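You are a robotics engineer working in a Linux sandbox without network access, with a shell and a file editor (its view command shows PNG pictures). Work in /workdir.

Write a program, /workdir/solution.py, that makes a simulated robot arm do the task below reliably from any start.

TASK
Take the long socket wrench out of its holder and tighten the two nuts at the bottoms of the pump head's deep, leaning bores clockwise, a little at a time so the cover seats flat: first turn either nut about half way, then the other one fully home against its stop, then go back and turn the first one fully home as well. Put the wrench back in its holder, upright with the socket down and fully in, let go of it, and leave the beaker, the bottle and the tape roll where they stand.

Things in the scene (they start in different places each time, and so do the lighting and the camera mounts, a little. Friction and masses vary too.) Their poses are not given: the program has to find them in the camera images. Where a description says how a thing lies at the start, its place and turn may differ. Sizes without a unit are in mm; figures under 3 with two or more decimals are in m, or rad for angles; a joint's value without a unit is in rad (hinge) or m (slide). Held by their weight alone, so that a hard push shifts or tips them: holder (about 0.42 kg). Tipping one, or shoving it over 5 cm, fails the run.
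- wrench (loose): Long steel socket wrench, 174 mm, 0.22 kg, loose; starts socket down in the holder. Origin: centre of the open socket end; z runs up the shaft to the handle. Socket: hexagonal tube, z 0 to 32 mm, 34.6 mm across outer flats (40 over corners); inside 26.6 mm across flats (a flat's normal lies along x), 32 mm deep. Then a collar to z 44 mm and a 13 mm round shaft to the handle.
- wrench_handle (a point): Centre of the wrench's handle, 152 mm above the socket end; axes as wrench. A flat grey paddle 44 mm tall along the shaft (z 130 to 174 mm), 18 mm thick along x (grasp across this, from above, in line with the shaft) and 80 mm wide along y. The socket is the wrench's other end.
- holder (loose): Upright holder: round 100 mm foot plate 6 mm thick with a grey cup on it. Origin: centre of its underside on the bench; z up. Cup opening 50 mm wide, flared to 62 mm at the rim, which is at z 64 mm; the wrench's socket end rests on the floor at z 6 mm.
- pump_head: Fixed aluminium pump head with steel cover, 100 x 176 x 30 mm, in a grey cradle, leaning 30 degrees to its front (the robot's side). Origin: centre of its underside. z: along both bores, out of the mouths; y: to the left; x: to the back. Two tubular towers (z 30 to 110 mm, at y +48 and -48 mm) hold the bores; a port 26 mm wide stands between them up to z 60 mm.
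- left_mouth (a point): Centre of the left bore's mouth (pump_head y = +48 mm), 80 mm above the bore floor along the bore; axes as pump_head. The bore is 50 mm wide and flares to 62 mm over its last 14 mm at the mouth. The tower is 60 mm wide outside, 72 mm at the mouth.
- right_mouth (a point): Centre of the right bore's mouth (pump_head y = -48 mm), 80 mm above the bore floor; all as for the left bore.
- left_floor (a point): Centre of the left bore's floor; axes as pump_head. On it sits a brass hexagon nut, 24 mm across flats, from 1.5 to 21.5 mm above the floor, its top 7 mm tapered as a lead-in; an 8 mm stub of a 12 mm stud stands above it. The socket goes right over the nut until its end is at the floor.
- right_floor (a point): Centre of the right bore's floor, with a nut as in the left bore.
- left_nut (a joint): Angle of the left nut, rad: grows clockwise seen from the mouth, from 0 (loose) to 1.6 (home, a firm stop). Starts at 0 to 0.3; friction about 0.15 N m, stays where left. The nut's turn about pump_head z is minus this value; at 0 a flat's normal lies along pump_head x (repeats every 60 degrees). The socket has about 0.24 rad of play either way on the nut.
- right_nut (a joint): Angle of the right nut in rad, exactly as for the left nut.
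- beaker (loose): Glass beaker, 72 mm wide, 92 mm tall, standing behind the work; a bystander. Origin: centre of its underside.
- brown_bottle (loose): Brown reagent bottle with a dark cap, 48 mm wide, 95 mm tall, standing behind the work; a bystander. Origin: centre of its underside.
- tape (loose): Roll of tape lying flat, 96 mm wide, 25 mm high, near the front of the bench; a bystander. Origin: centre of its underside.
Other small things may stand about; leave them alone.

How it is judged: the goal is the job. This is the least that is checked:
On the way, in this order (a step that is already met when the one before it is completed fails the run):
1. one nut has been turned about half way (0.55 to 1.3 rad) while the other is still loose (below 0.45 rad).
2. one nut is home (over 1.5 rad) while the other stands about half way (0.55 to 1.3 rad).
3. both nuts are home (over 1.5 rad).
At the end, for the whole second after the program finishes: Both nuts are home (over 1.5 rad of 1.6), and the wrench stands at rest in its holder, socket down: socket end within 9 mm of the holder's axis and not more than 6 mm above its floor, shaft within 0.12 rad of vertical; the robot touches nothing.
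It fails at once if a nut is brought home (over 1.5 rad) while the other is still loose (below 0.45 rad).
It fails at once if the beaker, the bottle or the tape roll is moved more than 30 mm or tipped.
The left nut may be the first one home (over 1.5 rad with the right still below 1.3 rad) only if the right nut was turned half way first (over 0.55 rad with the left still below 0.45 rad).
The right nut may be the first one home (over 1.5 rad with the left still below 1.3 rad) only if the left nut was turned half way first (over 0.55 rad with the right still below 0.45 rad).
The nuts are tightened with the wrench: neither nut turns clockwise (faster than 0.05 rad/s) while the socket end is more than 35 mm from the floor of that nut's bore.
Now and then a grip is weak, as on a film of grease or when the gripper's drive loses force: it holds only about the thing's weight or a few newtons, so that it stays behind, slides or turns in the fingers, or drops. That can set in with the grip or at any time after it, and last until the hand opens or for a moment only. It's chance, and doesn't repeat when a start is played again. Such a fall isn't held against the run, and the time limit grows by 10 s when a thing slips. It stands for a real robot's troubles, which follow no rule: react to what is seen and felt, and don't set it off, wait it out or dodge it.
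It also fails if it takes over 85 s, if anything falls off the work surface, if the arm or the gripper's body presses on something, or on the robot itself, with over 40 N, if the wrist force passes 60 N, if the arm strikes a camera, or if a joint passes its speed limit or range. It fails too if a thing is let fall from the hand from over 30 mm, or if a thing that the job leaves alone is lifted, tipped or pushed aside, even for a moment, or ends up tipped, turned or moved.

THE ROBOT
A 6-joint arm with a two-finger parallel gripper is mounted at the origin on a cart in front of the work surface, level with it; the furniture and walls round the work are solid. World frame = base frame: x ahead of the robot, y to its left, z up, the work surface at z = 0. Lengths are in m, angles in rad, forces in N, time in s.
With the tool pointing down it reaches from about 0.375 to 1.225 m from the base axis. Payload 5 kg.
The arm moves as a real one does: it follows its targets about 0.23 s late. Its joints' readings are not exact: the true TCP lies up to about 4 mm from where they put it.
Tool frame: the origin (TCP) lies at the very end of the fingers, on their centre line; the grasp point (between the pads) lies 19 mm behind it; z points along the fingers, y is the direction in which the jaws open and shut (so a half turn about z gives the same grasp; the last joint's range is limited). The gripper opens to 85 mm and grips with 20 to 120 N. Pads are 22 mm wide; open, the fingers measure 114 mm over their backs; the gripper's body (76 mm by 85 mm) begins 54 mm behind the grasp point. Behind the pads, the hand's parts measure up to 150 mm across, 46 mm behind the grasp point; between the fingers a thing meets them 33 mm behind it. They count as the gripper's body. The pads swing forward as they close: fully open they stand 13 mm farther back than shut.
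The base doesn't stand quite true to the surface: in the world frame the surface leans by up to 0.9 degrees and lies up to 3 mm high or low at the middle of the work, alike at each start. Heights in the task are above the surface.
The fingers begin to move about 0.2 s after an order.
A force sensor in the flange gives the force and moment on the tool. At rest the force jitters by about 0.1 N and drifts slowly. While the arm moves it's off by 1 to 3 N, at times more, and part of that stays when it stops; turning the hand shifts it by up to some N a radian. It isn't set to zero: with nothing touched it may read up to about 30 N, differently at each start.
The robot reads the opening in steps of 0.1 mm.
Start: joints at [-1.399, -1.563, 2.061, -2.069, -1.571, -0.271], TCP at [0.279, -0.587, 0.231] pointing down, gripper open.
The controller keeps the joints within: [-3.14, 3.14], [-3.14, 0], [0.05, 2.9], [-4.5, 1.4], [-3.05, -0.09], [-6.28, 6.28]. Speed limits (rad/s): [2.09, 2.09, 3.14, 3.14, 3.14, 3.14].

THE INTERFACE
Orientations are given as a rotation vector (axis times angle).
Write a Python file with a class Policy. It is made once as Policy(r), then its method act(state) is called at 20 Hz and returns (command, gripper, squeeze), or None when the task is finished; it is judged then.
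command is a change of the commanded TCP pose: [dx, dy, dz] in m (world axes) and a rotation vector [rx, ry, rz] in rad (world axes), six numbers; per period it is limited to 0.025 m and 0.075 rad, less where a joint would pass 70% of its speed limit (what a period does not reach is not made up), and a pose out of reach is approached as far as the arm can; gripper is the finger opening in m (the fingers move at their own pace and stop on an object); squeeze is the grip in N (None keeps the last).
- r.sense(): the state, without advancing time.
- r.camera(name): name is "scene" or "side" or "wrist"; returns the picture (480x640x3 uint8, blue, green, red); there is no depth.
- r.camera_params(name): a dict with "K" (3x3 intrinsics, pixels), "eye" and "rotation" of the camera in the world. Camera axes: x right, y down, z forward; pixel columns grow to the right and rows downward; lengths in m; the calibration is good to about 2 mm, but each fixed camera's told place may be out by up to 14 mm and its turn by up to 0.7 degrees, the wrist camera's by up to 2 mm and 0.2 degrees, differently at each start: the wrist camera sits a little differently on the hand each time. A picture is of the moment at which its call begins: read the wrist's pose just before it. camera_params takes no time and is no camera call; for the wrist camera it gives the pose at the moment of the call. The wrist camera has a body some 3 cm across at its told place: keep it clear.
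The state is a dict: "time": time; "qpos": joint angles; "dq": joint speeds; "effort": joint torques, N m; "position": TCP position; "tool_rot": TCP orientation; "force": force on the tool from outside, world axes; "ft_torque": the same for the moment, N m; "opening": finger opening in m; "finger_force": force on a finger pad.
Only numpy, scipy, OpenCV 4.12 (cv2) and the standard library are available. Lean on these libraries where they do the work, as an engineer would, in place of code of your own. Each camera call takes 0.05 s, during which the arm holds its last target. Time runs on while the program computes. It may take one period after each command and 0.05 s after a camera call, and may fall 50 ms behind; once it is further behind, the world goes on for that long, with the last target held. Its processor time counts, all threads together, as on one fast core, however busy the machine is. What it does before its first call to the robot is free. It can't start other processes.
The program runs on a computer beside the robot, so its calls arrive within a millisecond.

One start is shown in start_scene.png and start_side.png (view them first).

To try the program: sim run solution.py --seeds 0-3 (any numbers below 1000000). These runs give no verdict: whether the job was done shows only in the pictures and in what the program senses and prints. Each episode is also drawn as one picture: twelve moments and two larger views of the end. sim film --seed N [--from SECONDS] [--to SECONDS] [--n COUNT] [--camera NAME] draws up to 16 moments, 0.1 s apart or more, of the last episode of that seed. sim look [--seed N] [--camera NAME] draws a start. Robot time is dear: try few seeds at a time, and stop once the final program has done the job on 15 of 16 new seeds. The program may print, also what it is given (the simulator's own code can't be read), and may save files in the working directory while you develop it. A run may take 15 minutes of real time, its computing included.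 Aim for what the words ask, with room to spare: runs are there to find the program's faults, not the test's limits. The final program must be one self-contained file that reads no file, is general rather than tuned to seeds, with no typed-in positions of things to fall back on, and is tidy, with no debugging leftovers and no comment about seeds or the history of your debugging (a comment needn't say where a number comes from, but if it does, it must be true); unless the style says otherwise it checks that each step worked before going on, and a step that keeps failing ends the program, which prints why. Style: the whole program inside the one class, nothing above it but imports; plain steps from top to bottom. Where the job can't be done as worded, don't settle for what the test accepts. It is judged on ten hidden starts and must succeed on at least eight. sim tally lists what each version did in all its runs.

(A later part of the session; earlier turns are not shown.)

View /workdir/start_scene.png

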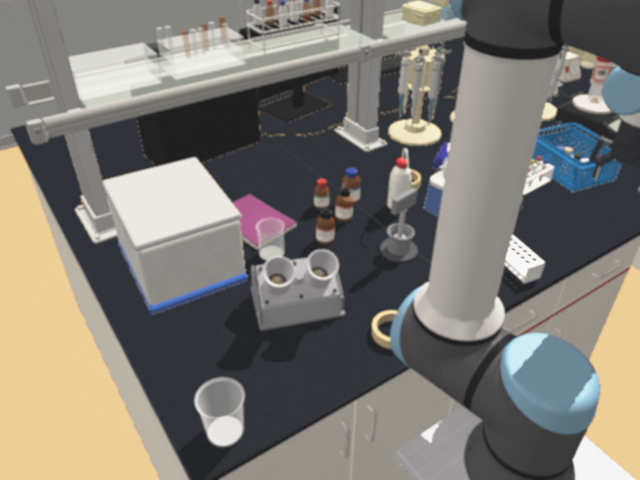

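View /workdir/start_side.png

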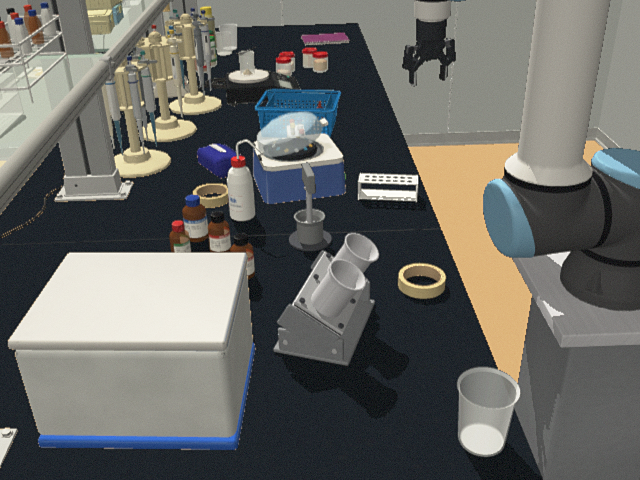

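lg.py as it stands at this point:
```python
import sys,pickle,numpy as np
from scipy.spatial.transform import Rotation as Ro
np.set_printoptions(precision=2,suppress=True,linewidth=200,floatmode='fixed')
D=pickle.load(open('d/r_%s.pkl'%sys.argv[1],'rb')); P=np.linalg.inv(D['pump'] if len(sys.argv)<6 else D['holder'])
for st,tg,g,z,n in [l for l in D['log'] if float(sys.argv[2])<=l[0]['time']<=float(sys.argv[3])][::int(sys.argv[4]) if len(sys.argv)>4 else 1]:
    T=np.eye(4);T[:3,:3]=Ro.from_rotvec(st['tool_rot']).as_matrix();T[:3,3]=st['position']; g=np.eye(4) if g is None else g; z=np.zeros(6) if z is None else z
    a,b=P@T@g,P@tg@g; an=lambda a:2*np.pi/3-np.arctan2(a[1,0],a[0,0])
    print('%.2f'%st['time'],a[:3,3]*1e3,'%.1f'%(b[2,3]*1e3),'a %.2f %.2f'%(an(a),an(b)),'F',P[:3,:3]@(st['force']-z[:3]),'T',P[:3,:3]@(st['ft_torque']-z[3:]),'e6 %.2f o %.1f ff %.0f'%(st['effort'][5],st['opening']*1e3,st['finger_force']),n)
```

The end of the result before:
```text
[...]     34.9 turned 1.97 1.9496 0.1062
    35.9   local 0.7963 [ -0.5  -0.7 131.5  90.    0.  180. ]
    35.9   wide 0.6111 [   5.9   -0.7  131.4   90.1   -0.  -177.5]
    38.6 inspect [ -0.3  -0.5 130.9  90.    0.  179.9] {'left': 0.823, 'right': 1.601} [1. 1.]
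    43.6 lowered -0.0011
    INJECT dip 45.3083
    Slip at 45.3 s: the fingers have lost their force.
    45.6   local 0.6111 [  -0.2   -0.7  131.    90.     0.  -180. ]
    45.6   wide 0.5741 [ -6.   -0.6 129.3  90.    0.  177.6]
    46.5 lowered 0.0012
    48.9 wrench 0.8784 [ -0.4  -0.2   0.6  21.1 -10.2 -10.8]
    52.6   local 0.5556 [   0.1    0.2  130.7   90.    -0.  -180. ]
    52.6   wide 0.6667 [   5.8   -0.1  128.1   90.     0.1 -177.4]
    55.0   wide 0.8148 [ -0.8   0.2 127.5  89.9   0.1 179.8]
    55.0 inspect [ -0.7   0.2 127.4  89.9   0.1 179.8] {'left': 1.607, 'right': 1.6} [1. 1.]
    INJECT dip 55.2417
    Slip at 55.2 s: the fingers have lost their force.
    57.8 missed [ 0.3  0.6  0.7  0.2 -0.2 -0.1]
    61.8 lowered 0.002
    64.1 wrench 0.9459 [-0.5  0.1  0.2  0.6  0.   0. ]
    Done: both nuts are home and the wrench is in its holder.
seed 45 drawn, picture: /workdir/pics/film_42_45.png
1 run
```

```bash
cd /workdir; python3 lg.py 272338 28.8 30.1 | cut -c1-170; python3 - <<'E'
import re
s=open('solution.py').read()
s=re.sub(r'    def note\(self, \*what\):\n        pass\n\n','',s)
s=re.sub(r' *self\.note\(.*\n','',s); s=re.sub(r' *self\.shares = .*\n','',s)
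open('clean.py','w').write(s)
E
cat clean.py
```

```text
28.82 [-32.25  55.13  49.76] 49.2 a -0.77 -0.77 F [ 2.11 -0.82  2.79] T [ 0.02 -0.08 -0.04] e6 -0.01 o 50.0 ff 0 persist/tighten/fetch/move
28.88 [-32.17  55.13  49.60] 49.2 a -0.77 -0.77 F [ 2.12 -0.65  2.73] T [ 0.02 -0.08 -0.03] e6 -0.01 o 50.0 ff 0 persist/tighten/fetch/move
28.93 [-32.15  55.12  49.43] 49.2 a -0.77 -0.77 F [ 1.78 -0.63  2.74] T [ 0.02 -0.07 -0.04] e6 -0.00 o 50.0 ff 0 persist/tighten/fetch/wait
28.98 [-32.14  55.12  49.33] 49.2 a -0.77 -0.77 F [ 1.89 -0.47  2.85] T [ 0.03 -0.07 -0.03] e6 -0.01 o 50.0 ff 0 persist/tighten/fetch/wait
29.02 [-32.12  55.11  49.27] 49.2 a -0.77 -0.77 F [ 1.93 -0.27  2.82] T [ 0.03 -0.07 -0.04] e6 -0.01 o 50.0 ff 0 persist/tighten/fetch/wait
29.07 [-32.11  55.11  49.23] 49.2 a -0.77 -0.77 F [ 2.38 -0.30  2.55] T [ 0.03 -0.08 -0.03] e6 0.01 o 50.0 ff 0 persist/tighten/fetch/wait
29.12 [-32.11  55.12  49.21] 49.2 a -0.77 -0.77 F [ 2.29 -0.42  2.74] T [ 0.03 -0.08 -0.04] e6 -0.01 o 50.0 ff 0 persist/tighten/fetch/wait
29.18 [-32.10  55.12  49.19] 49.2 a -0.77 -0.77 F [ 2.13 -0.26  2.48] T [ 0.02 -0.08 -0.04] e6 0.00 o 44.2 ff 0 persist/tighten/fetch/wait
29.23 [-32.10  55.11  49.18] 49.2 a -0.77 -0.77 F [ 2.06 -0.33  2.68] T [ 0.03 -0.07 -0.03] e6 0.01 o 36.8 ff 0 persist/tighten/fetch/wait
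29.27 [-32.09  55.12  49.18] 49.2 a -0.77 -0.77 F [ 2.20 -0.26  2.75] T [ 0.03 -0.08 -0.04] e6 -0.01 o 29.2 ff 0 persist/tighten/fetch/wait
29.32 [-32.10  55.12  49.17] 49.2 a -0.77 -0.77 F [ 2.04 -0.22  2.51] T [ 0.03 -0.06 -0.04] e6 -0.01 o 21.7 ff 0 persist/tighten/fetch/wait
29.38 [-32.02  55.17  49.23] 49.2 a -0.77 -0.77 F [0.91 0.98 6.57] T [0.44 0.03 0.05] e6 -0.02 o 16.9 ff 108 persist/tighten/fetch/wait
29.43 [-32.05  55.18  49.23] 49.2 a -0.77 -0.77 F [1.19 0.59 6.42] T [ 0.38 -0.03  0.04] e6 -0.01 o 16.9 ff 108 persist/tighten/fetch/wait
29.48 [-32.06  55.18  49.22] 49.2 a -0.77 -0.77 F [0.99 0.65 6.49] T [ 0.37 -0.03  0.04] e6 -0.00 o 16.9 ff 108 persist/tighten/fetch/wait
29.52 [-32.05  55.18  49.23] 49.2 a -0.77 -0.77 F [0.98 0.63 6.18] T [ 0.37 -0.03  0.04] e6 -0.01 o 16.9 ff 108 persist/tighten/fetch/wait
29.57 [-31.98  55.23  49.26] 49.2 a -0.77 -0.77 F [1.47 1.62 6.70] T [ 0.78 -0.23  0.13] e6 -0.04 o 16.9 ff 103 persist/tighten/fetch/wait
29.62 [  0.16  46.76 -77.45] -77.6 a 0.80 0.80 F [1.94 2.14 7.69] T [ 0.93 -0.41  0.18] e6 -0.04 o 17.6 ff 47 persist/rescue/wait
29.68 [  0.23  46.76 -77.41] -77.6 a 0.80 0.80 F [1.69 1.99 7.92] T [ 0.89 -0.38  0.17] e6 -0.04 o 17.7 ff 36 persist/rescue/wait
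29.73 [  0.23  46.77 -77.40] -77.6 a 0.80 0.80 F [1.60 1.65 7.96] T [ 0.89 -0.38  0.16] e6 -0.05 o 17.7 ff 34 persist/rescue/wait
29.77 [  0.24  46.76 -77.40] -77.6 a 0.80 0.80 F [1.57 1.68 8.04] T [ 0.89 -0.38  0.17] e6 -0.03 o 17.7 ff 34 persist/rescue/wait
29.82 [  0.24  46.77 -77.40] -77.6 a 0.80 0.80 F [1.94 1.70 7.96] T [ 0.88 -0.37  0.17] e6 -0.04 o 17.7 ff 34 persist/rescue/wait
29.88 [  0.25  46.77 -77.40] -77.6 a 0.80 0.80 F [1.72 1.84 7.74] T [ 0.88 -0.38  0.16] e6 -0.03 o 17.7 ff 34 persist/rescue/wait
29.93 [  1.40  46.29 -75.17] -75.3 a 0.79 0.80 F [1.84 1.86 7.86] T [ 0.88 -0.38  0.17] e6 -0.03 o 17.7 ff 34 persist/rescue/carry/move
import cv2
import numpy as np
from numpy.linalg import inv, norm
from scipy.optimize import least_squares
from scipy.spatial.transform import Rotation


class Policy:
    """Tightens the pump head's two nuts in stages with the socket wrench.

    Poses are 4x4 matrices. The pump frame has the pump head's axes and its origin
    midway between the mouths. Steps that move the arm are generators of commands.
    """

    class Failed(Exception):
        """The job cannot go on."""

    class Slipped(Exception):
        """The wrench has moved in the fingers or left them."""

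    DT = 0.05
    BORES = {"left": 0.048, "right": -0.048}    # y in the pump frame
    BORE_DEPTH = 0.080
    MOUTH_HEIGHT = 0.156                        # of the mouths above the bench
    HALF, HOME = 0.85, 1.6                      # nut angles
    LEAD = 0.30                                 # the socket's angle ahead of a nut that it drives
    HOLDER_FLOOR = 0.006
    CARRY_HEIGHT = 0.22                         # of the socket end, clear of the towers
    HANDLE = 0.152                              # from the socket end to the handle's centre
    REACH = 0.131                               # from the TCP to the end of the held socket
    LEVER = 0.41                                # from the moment sensor to the socket end
    SHIFT = 0.004                               # movement of the socket in the hand that counts as a slip
    OPEN, SQUEEZE = 0.085, 100.0

    def __init__(self, r):
        self.r = r
        self.state = r.sense()
        self.target = self.tool()               # the commanded TCP pose
        self.fingers = self.OPEN
        self.zero = self.load()
        self.mount = np.eye(4)                  # correction to the wrist camera's told pose
        self.true_grip = self.pose((0, 0, self.REACH), ("ZX", (np.pi / 2, np.pi)))
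        self.grip = None                        # the held wrench's pose in the tool frame
        self.firm = False                       # whether the grip is relied on
        self.slack = self.SHIFT                 # how far the socket may be from where the grip puts it
        self.seat = None                        # the wrench's pose when fully in the holder or bore last used
        self.pump = self.holder = self.stand = None
        self.nuts = {}
        self.steps = self.job()

    def act(self, state):
        self.state = state
        try:
            return next(self.steps, None)
        except self.Failed as why:
            print("Stopped:", why)
            return None

    # ------------------------------------------------------------------ the job

    def job(self):
        yield from self.survey()
        yield from self.measure_pump()
        for bore, goal in ("left", self.HALF), ("right", self.HOME), ("left", self.HOME):
            yield from self.persist(f"turn the {bore} nut to {goal} rad", self.tighten, bore, goal)
        yield from self.persist("put the wrench back", self.put_back)
        print("Done: both nuts are home and the wrench is in its holder.")

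    def persist(self, what, step, *args):
        """Repeats a step until it reports success, setting the wrench down after any slip."""
        for _ in range(5):
            try:
                if (yield from step(*args)):
                    return
                print(f"Trying again to {what}.")
            except self.Slipped as why:
                print(f"Slip at {self.state['time']:.1f} s: {why}.")
                yield from self.rescue()
        raise self.Failed(f"could not {what}")

    def survey(self):
        """Finds the pump, the holder and the wrench roughly, from high above the bench."""
        yield from self.move(self.down((0.40, -0.42, 0.45), -1.6), settle=False)
        yield from self.move(self.down((0.50, -0.02, 0.60), np.pi))
        view = self.look()
        mouths = np.vstack([self.circle((0, y, 0), 0.0335, 24) for y in self.BORES.values()])
        places = self.grid(np.arange(0.38, 0.74, 0.005), np.arange(-0.36, 0.38, 0.005), self.MOUTH_HEIGHT)
        leans = [self.pose(euler=("ZY", (yaw, -np.pi / 6))) for yaw in np.arange(-0.7, 0.71, 0.14)]
        score, self.pump = self.search(view, lambda eye: mouths, places, leans)[0]
        self.require(score > 0.3, "the pump head is not in sight")

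        cup = np.vstack([self.circle((0, 0, 0.006), 0.05, 28), self.circle((0, 0, 0.064), 0.0325, 20)])
        places = self.grid(np.arange(0.40, 0.76, 0.003), np.arange(-0.36, 0.38, 0.003), 0)
        found = []
        for score, holder in self.search(view, lambda eye: cup, places, [np.eye(4)], count=4):
            near = np.arange(-0.010, 0.0101, 0.002)
            places = holder[:3, 3] + self.grid(near, near, self.HOLDER_FLOOR)
            yaws = [self.spin(yaw) for yaw in np.arange(0, np.pi, 0.06)]
            handle_score, wrench = self.search(view, self.handle_outline, places, yaws)[0]
            found.append((score * handle_score, holder, wrench))
        score, self.holder, wrench = max(found, key=lambda f: f[0])
        self.require(score > 0.11, "the wrench in its holder is not in sight")
        self.seat = self.stand = wrench if wrench[1, 1] < 0 else wrench @ self.spin(np.pi)

    def measure_pump(self):
        """Looks down each bore; the different turns of the hand also calibrate the camera."""
        views = []
        for y, roll in zip(self.BORES.values(), (0.6, -0.7)):
            camera = self.pump @ self.pose((0, y, 0.25), ("ZX", (np.pi / 2 + roll, np.pi - 0.09)))
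            yield from self.move(camera @ inv(self.camera()) @ self.tool())
            views.append(self.look())
        discs = np.vstack([self.circle((0, y, -0.068), 0.0127, 24) for y in self.BORES.values()])
        self.pump, _, _ = self.fit(views, lambda eye: [("brass", 1, discs)], self.pump,
                                   (0.01, 0.01, 0.01, 0, 0, 0.1), (20, 10, 5))
        self.nuts = {bore: self.nut_angle(views, bore, 0.5) for bore in self.BORES}
        self.pump, self.mount, share = self.fit(views, self.pump_edges, self.pump, (0.01,) * 5 + (0.1,), (6, 3, 2),
                                                mount_spread=(0.0015,) * 3 + (0.002,) * 3)
        self.require(share > 0.45, "the pump head's pose could not be measured")

    def tighten(self, bore, goal):
        """Turns one nut to the goal. True if the camera then sees it there."""
        enough = goal - (0.05 if goal == self.HOME else 0.2)
        if self.grip is None:
            yield from self.fetch()
            yield from self.inspect()
        if self.nuts[bore] < enough:
            # A socket fits every 60 degrees; this choice keeps the wrist camera on the robot's side.
            floor = self.floor(bore) @ self.spin(2 * np.pi / 3)
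            self.seat = floor @ self.spin(-self.nuts[bore])
            yield from self.line_up(self.BORE_DEPTH + 0.015)
            if (yield from self.lower(0.028)):
                yield from self.turn(bore, goal, floor)
            yield from self.lift_out(self.BORE_DEPTH + 0.02)
            yield from self.inspect()
        return self.nuts[bore] >= enough

    def put_back(self):
        """Stands the wrench in the holder. True if the camera then sees it upright on the holder's axis."""
        if self.grip is None and self.seat is not self.stand:
            yield from self.fetch()
        if self.grip is not None:
            yield from self.stow()
        wrench = yield from self.locate()
        if wrench is not None and norm((wrench - self.stand)[:2, 3]) < 0.007:
            return True
        yield from self.fetch()
        return False

    def fetch(self):
        """Takes the wrench out of the holder, or out of the bore in which it was left."""
        wrench = yield from self.locate()
        self.require(wrench is not None, "the wrench is not where it was left")
        if self.seat is not self.stand:
            yield from self.move(self.along(wrench, 0.07) @ inv(self.true_grip), settle=False)
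        self.fingers = 0.05
        yield from self.move(wrench @ inv(self.true_grip), speed=0.2)
        self.fingers = 0.0
        yield from self.wait(0.7)
        self.grip, self.firm, self.slack = self.true_grip, True, 2.5 * self.SHIFT
        if self.seat is self.stand:
            self.seat = self.stand = wrench
            yield from self.lift_out(self.CARRY_HEIGHT)
        else:
            self.seat = self.seat @ self.spin(self.yaw(inv(self.seat) @ wrench))
            yield from self.carry(self.along(self.seat, self.height() + 0.003), settle=False)
            yield from self.lift_out(self.BORE_DEPTH + 0.02)

    def locate(self):
        """Looks down on the wrench standing in its seat. Its pose, or None if it is not there."""
        yield from self.move(self.along(self.seat, 0.13) @ inv(self.true_grip))
        view = self.look()
        if self.seat is self.stand:
            self.measure_holder(view)
            return self.fit_handle(view, self.search_holder(view), (0.003, 0.003, 0.001, 0.004, 0.004, 0.05))
        for height in 0.002, 0.018:             # over the nut, or else resting on top of it
            wrench = self.fit_handle(view, self.search_bore(view, height), (0.002, 0.002, 0.001, 0.03, 0.03, 0.05))
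            if wrench is not None:
                return wrench

    def lift_out(self, height):
        """Draws the wrench out of its seat, checking part way that it comes along."""
        start = self.along(self.target @ self.grip, -self.height())
        yield from self.carry(self.along(start, 0.04), settle=False)
        yield from self.wait(0.2)
        self.check_grip(self.look())
        yield from self.carry(self.along(start, height), settle=False)

    def inspect(self):
        """Measures how the wrench lies in the fingers, and both nuts, with the camera between the bores."""
        yield from self.carry(self.pump @ self.pose((0.074, -0.0215, 0.034)) @ self.spin(np.pi / 2))
        view = self.look()
        self.grip, self.slack = self.check_grip(view), self.SHIFT
        self.nuts = {bore: self.nut_angle([view], bore, angle + 0.25) for bore, angle in self.nuts.items()}

    def line_up(self, height):
        """Brings the socket over its seat and checks that it has not shifted in the hand on the way."""
        for _ in range(3):
            yield from self.carry(self.along(self.seat, height))
            grip = self.check_grip(self.look())
            if norm((grip - self.grip)[:3, 3]) < self.SHIFT:
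                return
            self.grip = grip
        raise self.Failed("the wrench keeps moving in the fingers")

    def lower(self, slow_from, slow=0.018):
        """Lowers the socket into its seat until it bears, giving way sideways. True if it is fully in."""
        yield from self.tare()
        axis = self.seat[:3, 2]
        pressed = 0
        for _ in range(180):
            wrench = self.target @ self.grip
            height = (inv(self.seat) @ wrench)[2, 3]
            push, side, _ = self.feel(axis)
            pressed = pressed + 1 if push > 4 else 0
            if pressed >= (1 if self.height() < 0.006 else 20) or push > 25 or height < -0.006:
                break
            speed = np.interp(height, (0.0, 0.005, slow_from, slow_from + 0.02), (0.003, slow, slow, 0.07))
            speed *= np.clip(1 - (push - 3) / 4, -1, 1)
            if pressed:                         # drop the part of the command that the arm has yet to follow
                wrench[:3, 3] += axis * max(self.height() - height - 0.0002, 0)
            wrench[:3, 3] += self.give(side, 1.0) - axis * speed * self.DT
            yield self.command(wrench @ inv(self.grip))
        reached = self.height()
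        yield self.command(self.along(wrench, reached - height + 0.0007) @ inv(self.grip))
        return reached < 0.006

    def turn(self, bore, goal, floor):
        """Turns the seated socket clockwise to the goal or the stop, then frees it on the nut.
< truncated lines 252-359 >
...rm does not reach its target")

    def carry(self, goal, speed=0.25, settle=True):
        """Moves the held wrench's socket end straight to the goal."""
        yield from self.move(goal, speed, settle, self.grip)

    def height(self):
        """Of the held socket's end above its seat."""
        return (inv(self.seat) @ self.tool() @ self.grip)[2, 3]

    def load(self):
        return np.r_[self.state["force"], self.state["ft_torque"]]

    def tare(self):
        loads = []
        for _ in range(3):
            yield self.command(self.target)
            loads.append(self.load())
        self.zero = np.mean(loads, axis=0)

    def feel(self, axis):
        """Force along the axis, sideways force on the socket (from the moment), and twist."""
        force, moment = np.split(self.load() - self.zero, 2)
        return force @ axis, np.cross(axis, moment) / self.LEVER, moment @ axis

    def give(self, force, threshold):
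        """One period's movement in giving way to the part of a force above the threshold."""
        size = max(norm(force), 1e-6)
        return force / size * np.clip(size - threshold, 0, 10) * 0.0007 * self.DT

    # ------------------------------------------------------------------ seeing

    def camera(self):
        told = self.r.camera_params("wrist")
        return self.rigid(told["eye"], told["rotation"]) @ self.mount

    def look(self):
        """A wrist picture, as grey level and as brassiness, with the poses it was taken from."""
        self.state = self.r.sense()
        view = {"K": self.r.camera_params("wrist")["K"], "camera": self.camera(), "tool": self.tool()}
        view["picture"] = self.r.camera("wrist")
        blue, green, red = cv2.split(cv2.GaussianBlur(view["picture"].astype(np.float32), (0, 0), 0.7))
        view["grey"] = (blue + green + red) / 3
        view["brass"] = 300 * (red - blue) / (red + blue + 40)
        return view

    def measure_holder(self, view):
        foot = self.circle((0, 0, 0.005), 0.05, 48)
        self.holder, _, share = self.fit([view], lambda eye: [("grey", 1, foot)], self.holder,
                                         (0.005, 0.005, 0.003, 0, 0, 0), (16, 8, 4, 2))
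        self.require(share > 0.4, "the holder is not where it was")
        self.stand[:3, 3] = self.holder[:3, 3] + (0, 0, self.HOLDER_FLOOR)

    def fit_handle(self, view, guesses, spread):
        """The wrench's pose that best fits the handle's outline, or None if none fits."""
        fits = [self.fit([view], lambda eye: [("grey", 0, self.handle_outline(eye))], guess, spread, (6, 3, 2))
                for guess in guesses]
        wrench, _, share = max(fits, key=lambda f: f[2])
        return wrench if share > 0.5 else None

    def check_grip(self, view):
        """The wrench's pose in the hand. Raises Slipped if a grip that is relied on has let it move."""
        spread = (0.0007, 0.004, 0.004, 0.04, 0.002, 0.004)
        wrench, _, share = self.fit([view], self.held_edges, view["tool"] @ self.grip, spread, (5, 3, 2))
        if share < 0.85:
            fits = [self.fit([view], self.held_edges, guess, spread, (8, 4, 2)) for guess in self.search_hand(view)]
            other, _, other_share = max(fits, key=lambda f: f[2])
            if other_share > max(share + 0.08, 0.55):
                wrench, share = other, other_share
        seen = share > 0.45
        grip = inv(view["tool"]) @ wrench if seen else self.grip
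        if self.firm and not (seen and norm((grip - self.grip)[:3, 3]) < self.slack):
            raise self.Slipped("the wrench has moved in the hand")
        return grip

    def search_holder(self, view):
        """Likely poses of the wrench standing upright in the holder."""
        near = np.arange(-0.009, 0.0091, 0.001)
        yaws = [self.stand @ self.spin(yaw) for yaw in np.arange(-0.3, 0.31, 0.02)]
        found = self.search(view, self.handle_outline, self.apply(self.stand, self.grid(near, near, 0)), yaws,
                            count=3, apart=0.002)
        return [pose for _, pose in found]

    def search_bore(self, view, height):
        """Likely poses of the wrench left in a bore, where it tips forward until it meets the tower."""
        floor = self.pump.copy()
        floor[:3, 3] = self.seat[:3, 3]
        leans = self.grid(np.arange(-0.34, 0.05, 0.012), np.arange(-0.14, 0.141, 0.012), 1)
        leans /= norm(leans, axis=1, keepdims=True)
        handles = self.apply(floor, (self.HANDLE + height) * leans)
        turns = [floor @ self.pose(euler=("YZ", (lean, self.yaw(inv(floor) @ self.seat) + yaw)))
                 for lean in (0, -0.13, -0.26) for yaw in np.arange(-0.6, 0.61, 0.05)]
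        guesses = []
        for _, pose in self.search(view, self.handle_outline, handles, turns, count=5, apart=0.003, pivot=self.HANDLE):
            handle = self.along(pose, self.HANDLE)
            tip = Rotation.align_vectors(handle[:3, 3] - floor[:3, 3], handle[:3, 2])[0]
            handle[:3, :3] = tip.as_matrix() @ handle[:3, :3]
            guesses.append(self.along(handle, -self.HANDLE))
        return guesses

    def search_hand(self, view):
        """Likely poses of the held wrench, over the ways it can slide and turn between the pads."""
        held = view["tool"] @ self.true_grip
        handles = self.apply(held, self.grid(0, np.arange(-0.014, 0.0141, 0.001), np.arange(0.114, 0.162, 0.002)))
        swings = [held @ self.pose(euler=("X", angle)) for angle in np.arange(-0.6, 0.61, 0.02)]
        found = self.search(view, self.held_outline, handles, swings, count=4, apart=0.004, blur=2.5, pivot=self.HANDLE)
        return [pose for _, pose in found]

    def search(self, view, outline, places, turns, count=1, apart=0.04, blur=1.2, pivot=0.0):
        """The (score, pose) pairs, over all places and turns, whose outline best lies along edges.

        The places are those of the point at `pivot` on the thing's z axis.
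        """
        if "edges" not in view:
            gx, gy = (cv2.Sobel(np.log(view["grey"] + 30), -1, *d) / 8 for d in ((1, 0), (0, 1)))
            doubled = np.dstack([gy * gy - gx * gx, -2 * gx * gy]) / (np.hypot(gx, gy)[..., None] + 0.015) ** 2
            view["edges"] = doubled
        edges = cv2.GaussianBlur(view["edges"], (0, 0), blur)
        K, camera, middle = view["K"], view["camera"], places.mean(axis=0)
        scores = []
        for turn in turns:
            rotation = turn[:3, :3]
            curve = outline((camera[:3, 3] - middle) @ rotation + (0, 0, pivot))
            points, tangents = (curve[:, :3] - (0, 0, pivot)) @ rotation.T, curve[:, 3:] @ rotation.T
            du, dv = (self.project(K, camera, middle + points + 1e-4 * tangents) - self.project(K, camera, middle + points)).T
            angle = 2 * np.arctan2(dv, du)
            pixels = self.project(K, camera, places[:, None] + points).astype(np.float32)
            seen = cv2.remap(edges, pixels, None, cv2.INTER_NEAREST)
            scores.append(seen.reshape(len(places), -1) @ np.c_[np.cos(angle), np.sin(angle)].ravel() / len(points))
        best, which = np.max(scores, axis=0), np.argmax(scores, axis=0)
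        found = []
        for _ in range(count):
            i = best.argmax()
            pose = turns[which[i]].copy()
            pose[:3, 3] = places[i]
            found.append((best[i], self.along(pose, -pivot)))
            best[norm(places - places[i], axis=1) < apart] = -1
        return found

    def fit(self, views, model, guess, spread, widths, mount_spread=(0,) * 6):
        """Fits a model's edges to the pictures, looking for them within narrowing widths (pixels).

        The spreads say how far the pose and the camera mount may be off (shift, then turn).
        Returns the pose, the mount correction and the share of the edge points that fit.
        """
        spreads = np.r_[spread, mount_spread]
        free = spreads > 0

        def poses(x):
            change = np.zeros(12)
            change[free] = x * spreads[free]
            return guess @ self.rigid(change[:3], change[3:6]), self.rigid(change[6:9], change[9:])

        def errors(x):
            pose, mount = poses(x)
            return np.concatenate([((self.project(view["K"], view["camera"] @ mount, self.apply(pose, points)) - pixels)
                                    * normals).sum(axis=1) for view, points, pixels, normals in matches])

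        def costs(x):
            e = errors(x) / max(width / 4, 0.6)
            return np.r_[np.sign(e) * np.sqrt(np.log1p(e * e)), 2 * x]

        x = np.zeros(free.sum())
        for width in widths:
            pose, mount = poses(x)
            matches, total = [], 0
            for view in views:
                camera = view["camera"] @ mount
                for channel, sign, curve in model((inv(pose) @ camera)[:3, 3]):
                    matches.append((view, *self.find_edges(view[channel], view["K"], inv(pose) @ camera, curve, sign, width)))
                    total += len(curve)
            x = least_squares(costs, x, method="lm", ftol=1e-3).x
        return *poses(x), np.sum(np.abs(errors(x)) < 1) / total

    def find_edges(self, image, K, camera, curve, sign, width):
        """The edge across each point of a curve; sign 1 asks for a brighter inside, 0 for either."""
        pixels = self.project(K, camera, curve[:, :3])
        du, dv = (self.project(K, camera, curve[:, :3] + 1e-4 * curve[:, 3:]) - pixels).T
        normals = np.c_[dv, -du] / np.hypot(du, dv)[:, None]
        steps = np.arange(-width - 1, width + 1.1, 0.5)
        across = (pixels[:, None] + steps[:, None] * normals[:, None]).astype(np.float32)
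        slope = np.gradient(cv2.remap(image, across, None, cv2.INTER_LINEAR, borderMode=cv2.BORDER_REPLICATE), 0.5, axis=1)
        slope = np.maximum(slope, 0) if sign else np.abs(slope)
        before, at, after = slope[:, :-2], slope[:, 1:-1], slope[:, 2:]
        merit = ((at >= before) & (at > after) & (at > 2.5)) * np.sqrt(at) * np.exp(-0.5 * (steps[1:-1] / width) ** 2)
        rows = np.flatnonzero(merit.any(axis=1) & (pixels > 3).all(axis=1) & (pixels < (636, 476)).all(axis=1))
        peak = rows, merit.argmax(axis=1)[rows]
        offset = steps[peak[1] + 1] + 0.25 * (before - after)[peak] / (before - 2 * at + after)[peak]
        return curve[rows, :3], pixels[rows] + offset[:, None] * normals[rows], normals[rows]

    def nut_angle(self, views, bore, most):
        """A nut's angle: of those that look alike, the greatest that is no more than `most`."""
        floor = self.floor(bore)
        fits = [self.fit(views, lambda eye: [("brass", 1, self.hexagon(eye, 0.024, 0.0015, 0.0145))],
                         floor @ self.spin(less - most), (0.002, 0.002, 0, 0, 0, 0.3), (4, 2, 2))
                for less in (0.25, 0.6, 0.95)]
        nut, _, share = max(fits, key=lambda f: f[2])
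        self.require(share > 0.45, f"the {bore} nut cannot be seen")
        return most - (most + self.yaw(inv(floor) @ nut)) % (np.pi / 3)

    # ------------------------------------------------------------------ shapes: rows of (point, tangent)

    def pump_edges(self, eye):
        edges = []
        for bore, y in self.BORES.items():
            nut = self.pose((0, y, -self.BORE_DEPTH)) @ self.spin(-self.nuts[bore])
            sides = self.hexagon(self.apply(inv(nut), eye), 0.024, 0.0015, 0.0145)
            edges.append(("brass", 1, np.c_[self.apply(nut, sides[:, :3]), sides[:, 3:] @ nut[:3, :3].T]))
            edges.append(("grey", 0, self.circle((0, y, -0.001), 0.0356, 48)))
        return edges

    def held_edges(self, eye):
        return [("grey", 0, self.held_outline(eye))]

    def held_outline(self, eye):
        """What the wrist camera sees of the held wrench: the handle's near end and the socket's end."""
        handle, socket = self.handle_outline(eye), self.hexagon(eye, 0.0346, 0, 0.032, 8)
        return np.vstack([handle[handle[:, 1] > 0.012], socket[socket[:, 2] < 0.001]])

    def handle_outline(self, eye):
        """The outline of the handle, a box with rounded edges, as seen from the eye."""
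        radius = 0.004
        half = np.array([0.009, 0.040, 0.022]) - radius
        edges = []
        for axis, tangent in enumerate(np.eye(3)):
            for signs in (0, 1, 1), (0, 1, -1), (0, -1, 1), (0, -1, -1):
                corner = np.roll(signs, axis)
                middle = corner * half + (0, 0, self.HANDLE)
                out = np.cross(tangent, middle - eye)
                out *= np.copysign(radius / norm(out), out @ corner)
                if (out * corner >= 0).all():
                    edges.append(self.line(middle + out, tangent, half[axis], max(6, int(600 * half[axis]))))
        return np.vstack(edges)

    def hexagon(self, eye, flats, bottom, top, count=6):
        """The outline of a hexagonal prism, as seen from an eye above it."""
        edges = []
        for angle in np.arange(6) * np.pi / 3:
            out, tangent, up = self.spin(angle)[:3, :3].T
            height = bottom if eye @ out > flats / 2 else top
            edges.append(self.line(out * flats / 2 + up * height, tangent, flats / 4, count))
        return np.vstack(edges)

    @staticmethod
    def line(middle, tangent, half, count):
        steps = (2 * np.arange(count) + 1 - count) / count * half
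        return np.c_[middle + np.outer(steps, tangent), np.tile(tangent, (count, 1))]

    @staticmethod
    def circle(centre, radius, count):
        angle = np.arange(count) * 2 * np.pi / count
        cos, sin, zero = np.cos(angle), np.sin(angle), np.zeros(count)
        return np.c_[centre + radius * np.c_[cos, sin, zero], -sin, cos, zero]

    # ------------------------------------------------------------------ geometry

    @staticmethod
    def rigid(position, rotvec):
        pose = np.eye(4)
        pose[:3, :3], pose[:3, 3] = cv2.Rodrigues(np.array(rotvec, float))[0], position
        return pose

    def pose(self, position=(0, 0, 0), euler=("Z", 0)):
        return self.rigid(position, Rotation.from_euler(*euler).as_rotvec())

    def spin(self, angle):
        return self.rigid((0, 0, 0), (0, 0, angle))

    def along(self, pose, distance):
        return pose @ self.rigid((0, 0, distance), (0, 0, 0))

    def floor(self, bore):
        return self.pump @ self.pose((0, self.BORES[bore], -self.BORE_DEPTH))

    @staticmethod
    def yaw(pose):
        return np.arctan2(pose[1, 0], pose[0, 0])

    def down(self, position, yaw):
        return self.pose(position, ("ZX", (yaw, np.pi)))

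    @staticmethod
    def grid(xs, ys, zs):
        return np.stack(np.meshgrid(xs, ys, zs), axis=-1).reshape(-1, 3)

    @staticmethod
    def apply(pose, points):
        return points @ pose[:3, :3].T + pose[:3, 3]

    @staticmethod
    def project(K, camera, points):
        local = (points - camera[:3, 3]) @ camera[:3, :3]
        return local[..., :2] / local[..., 2:] * K.diagonal()[:2] + K[:2, 2]
```

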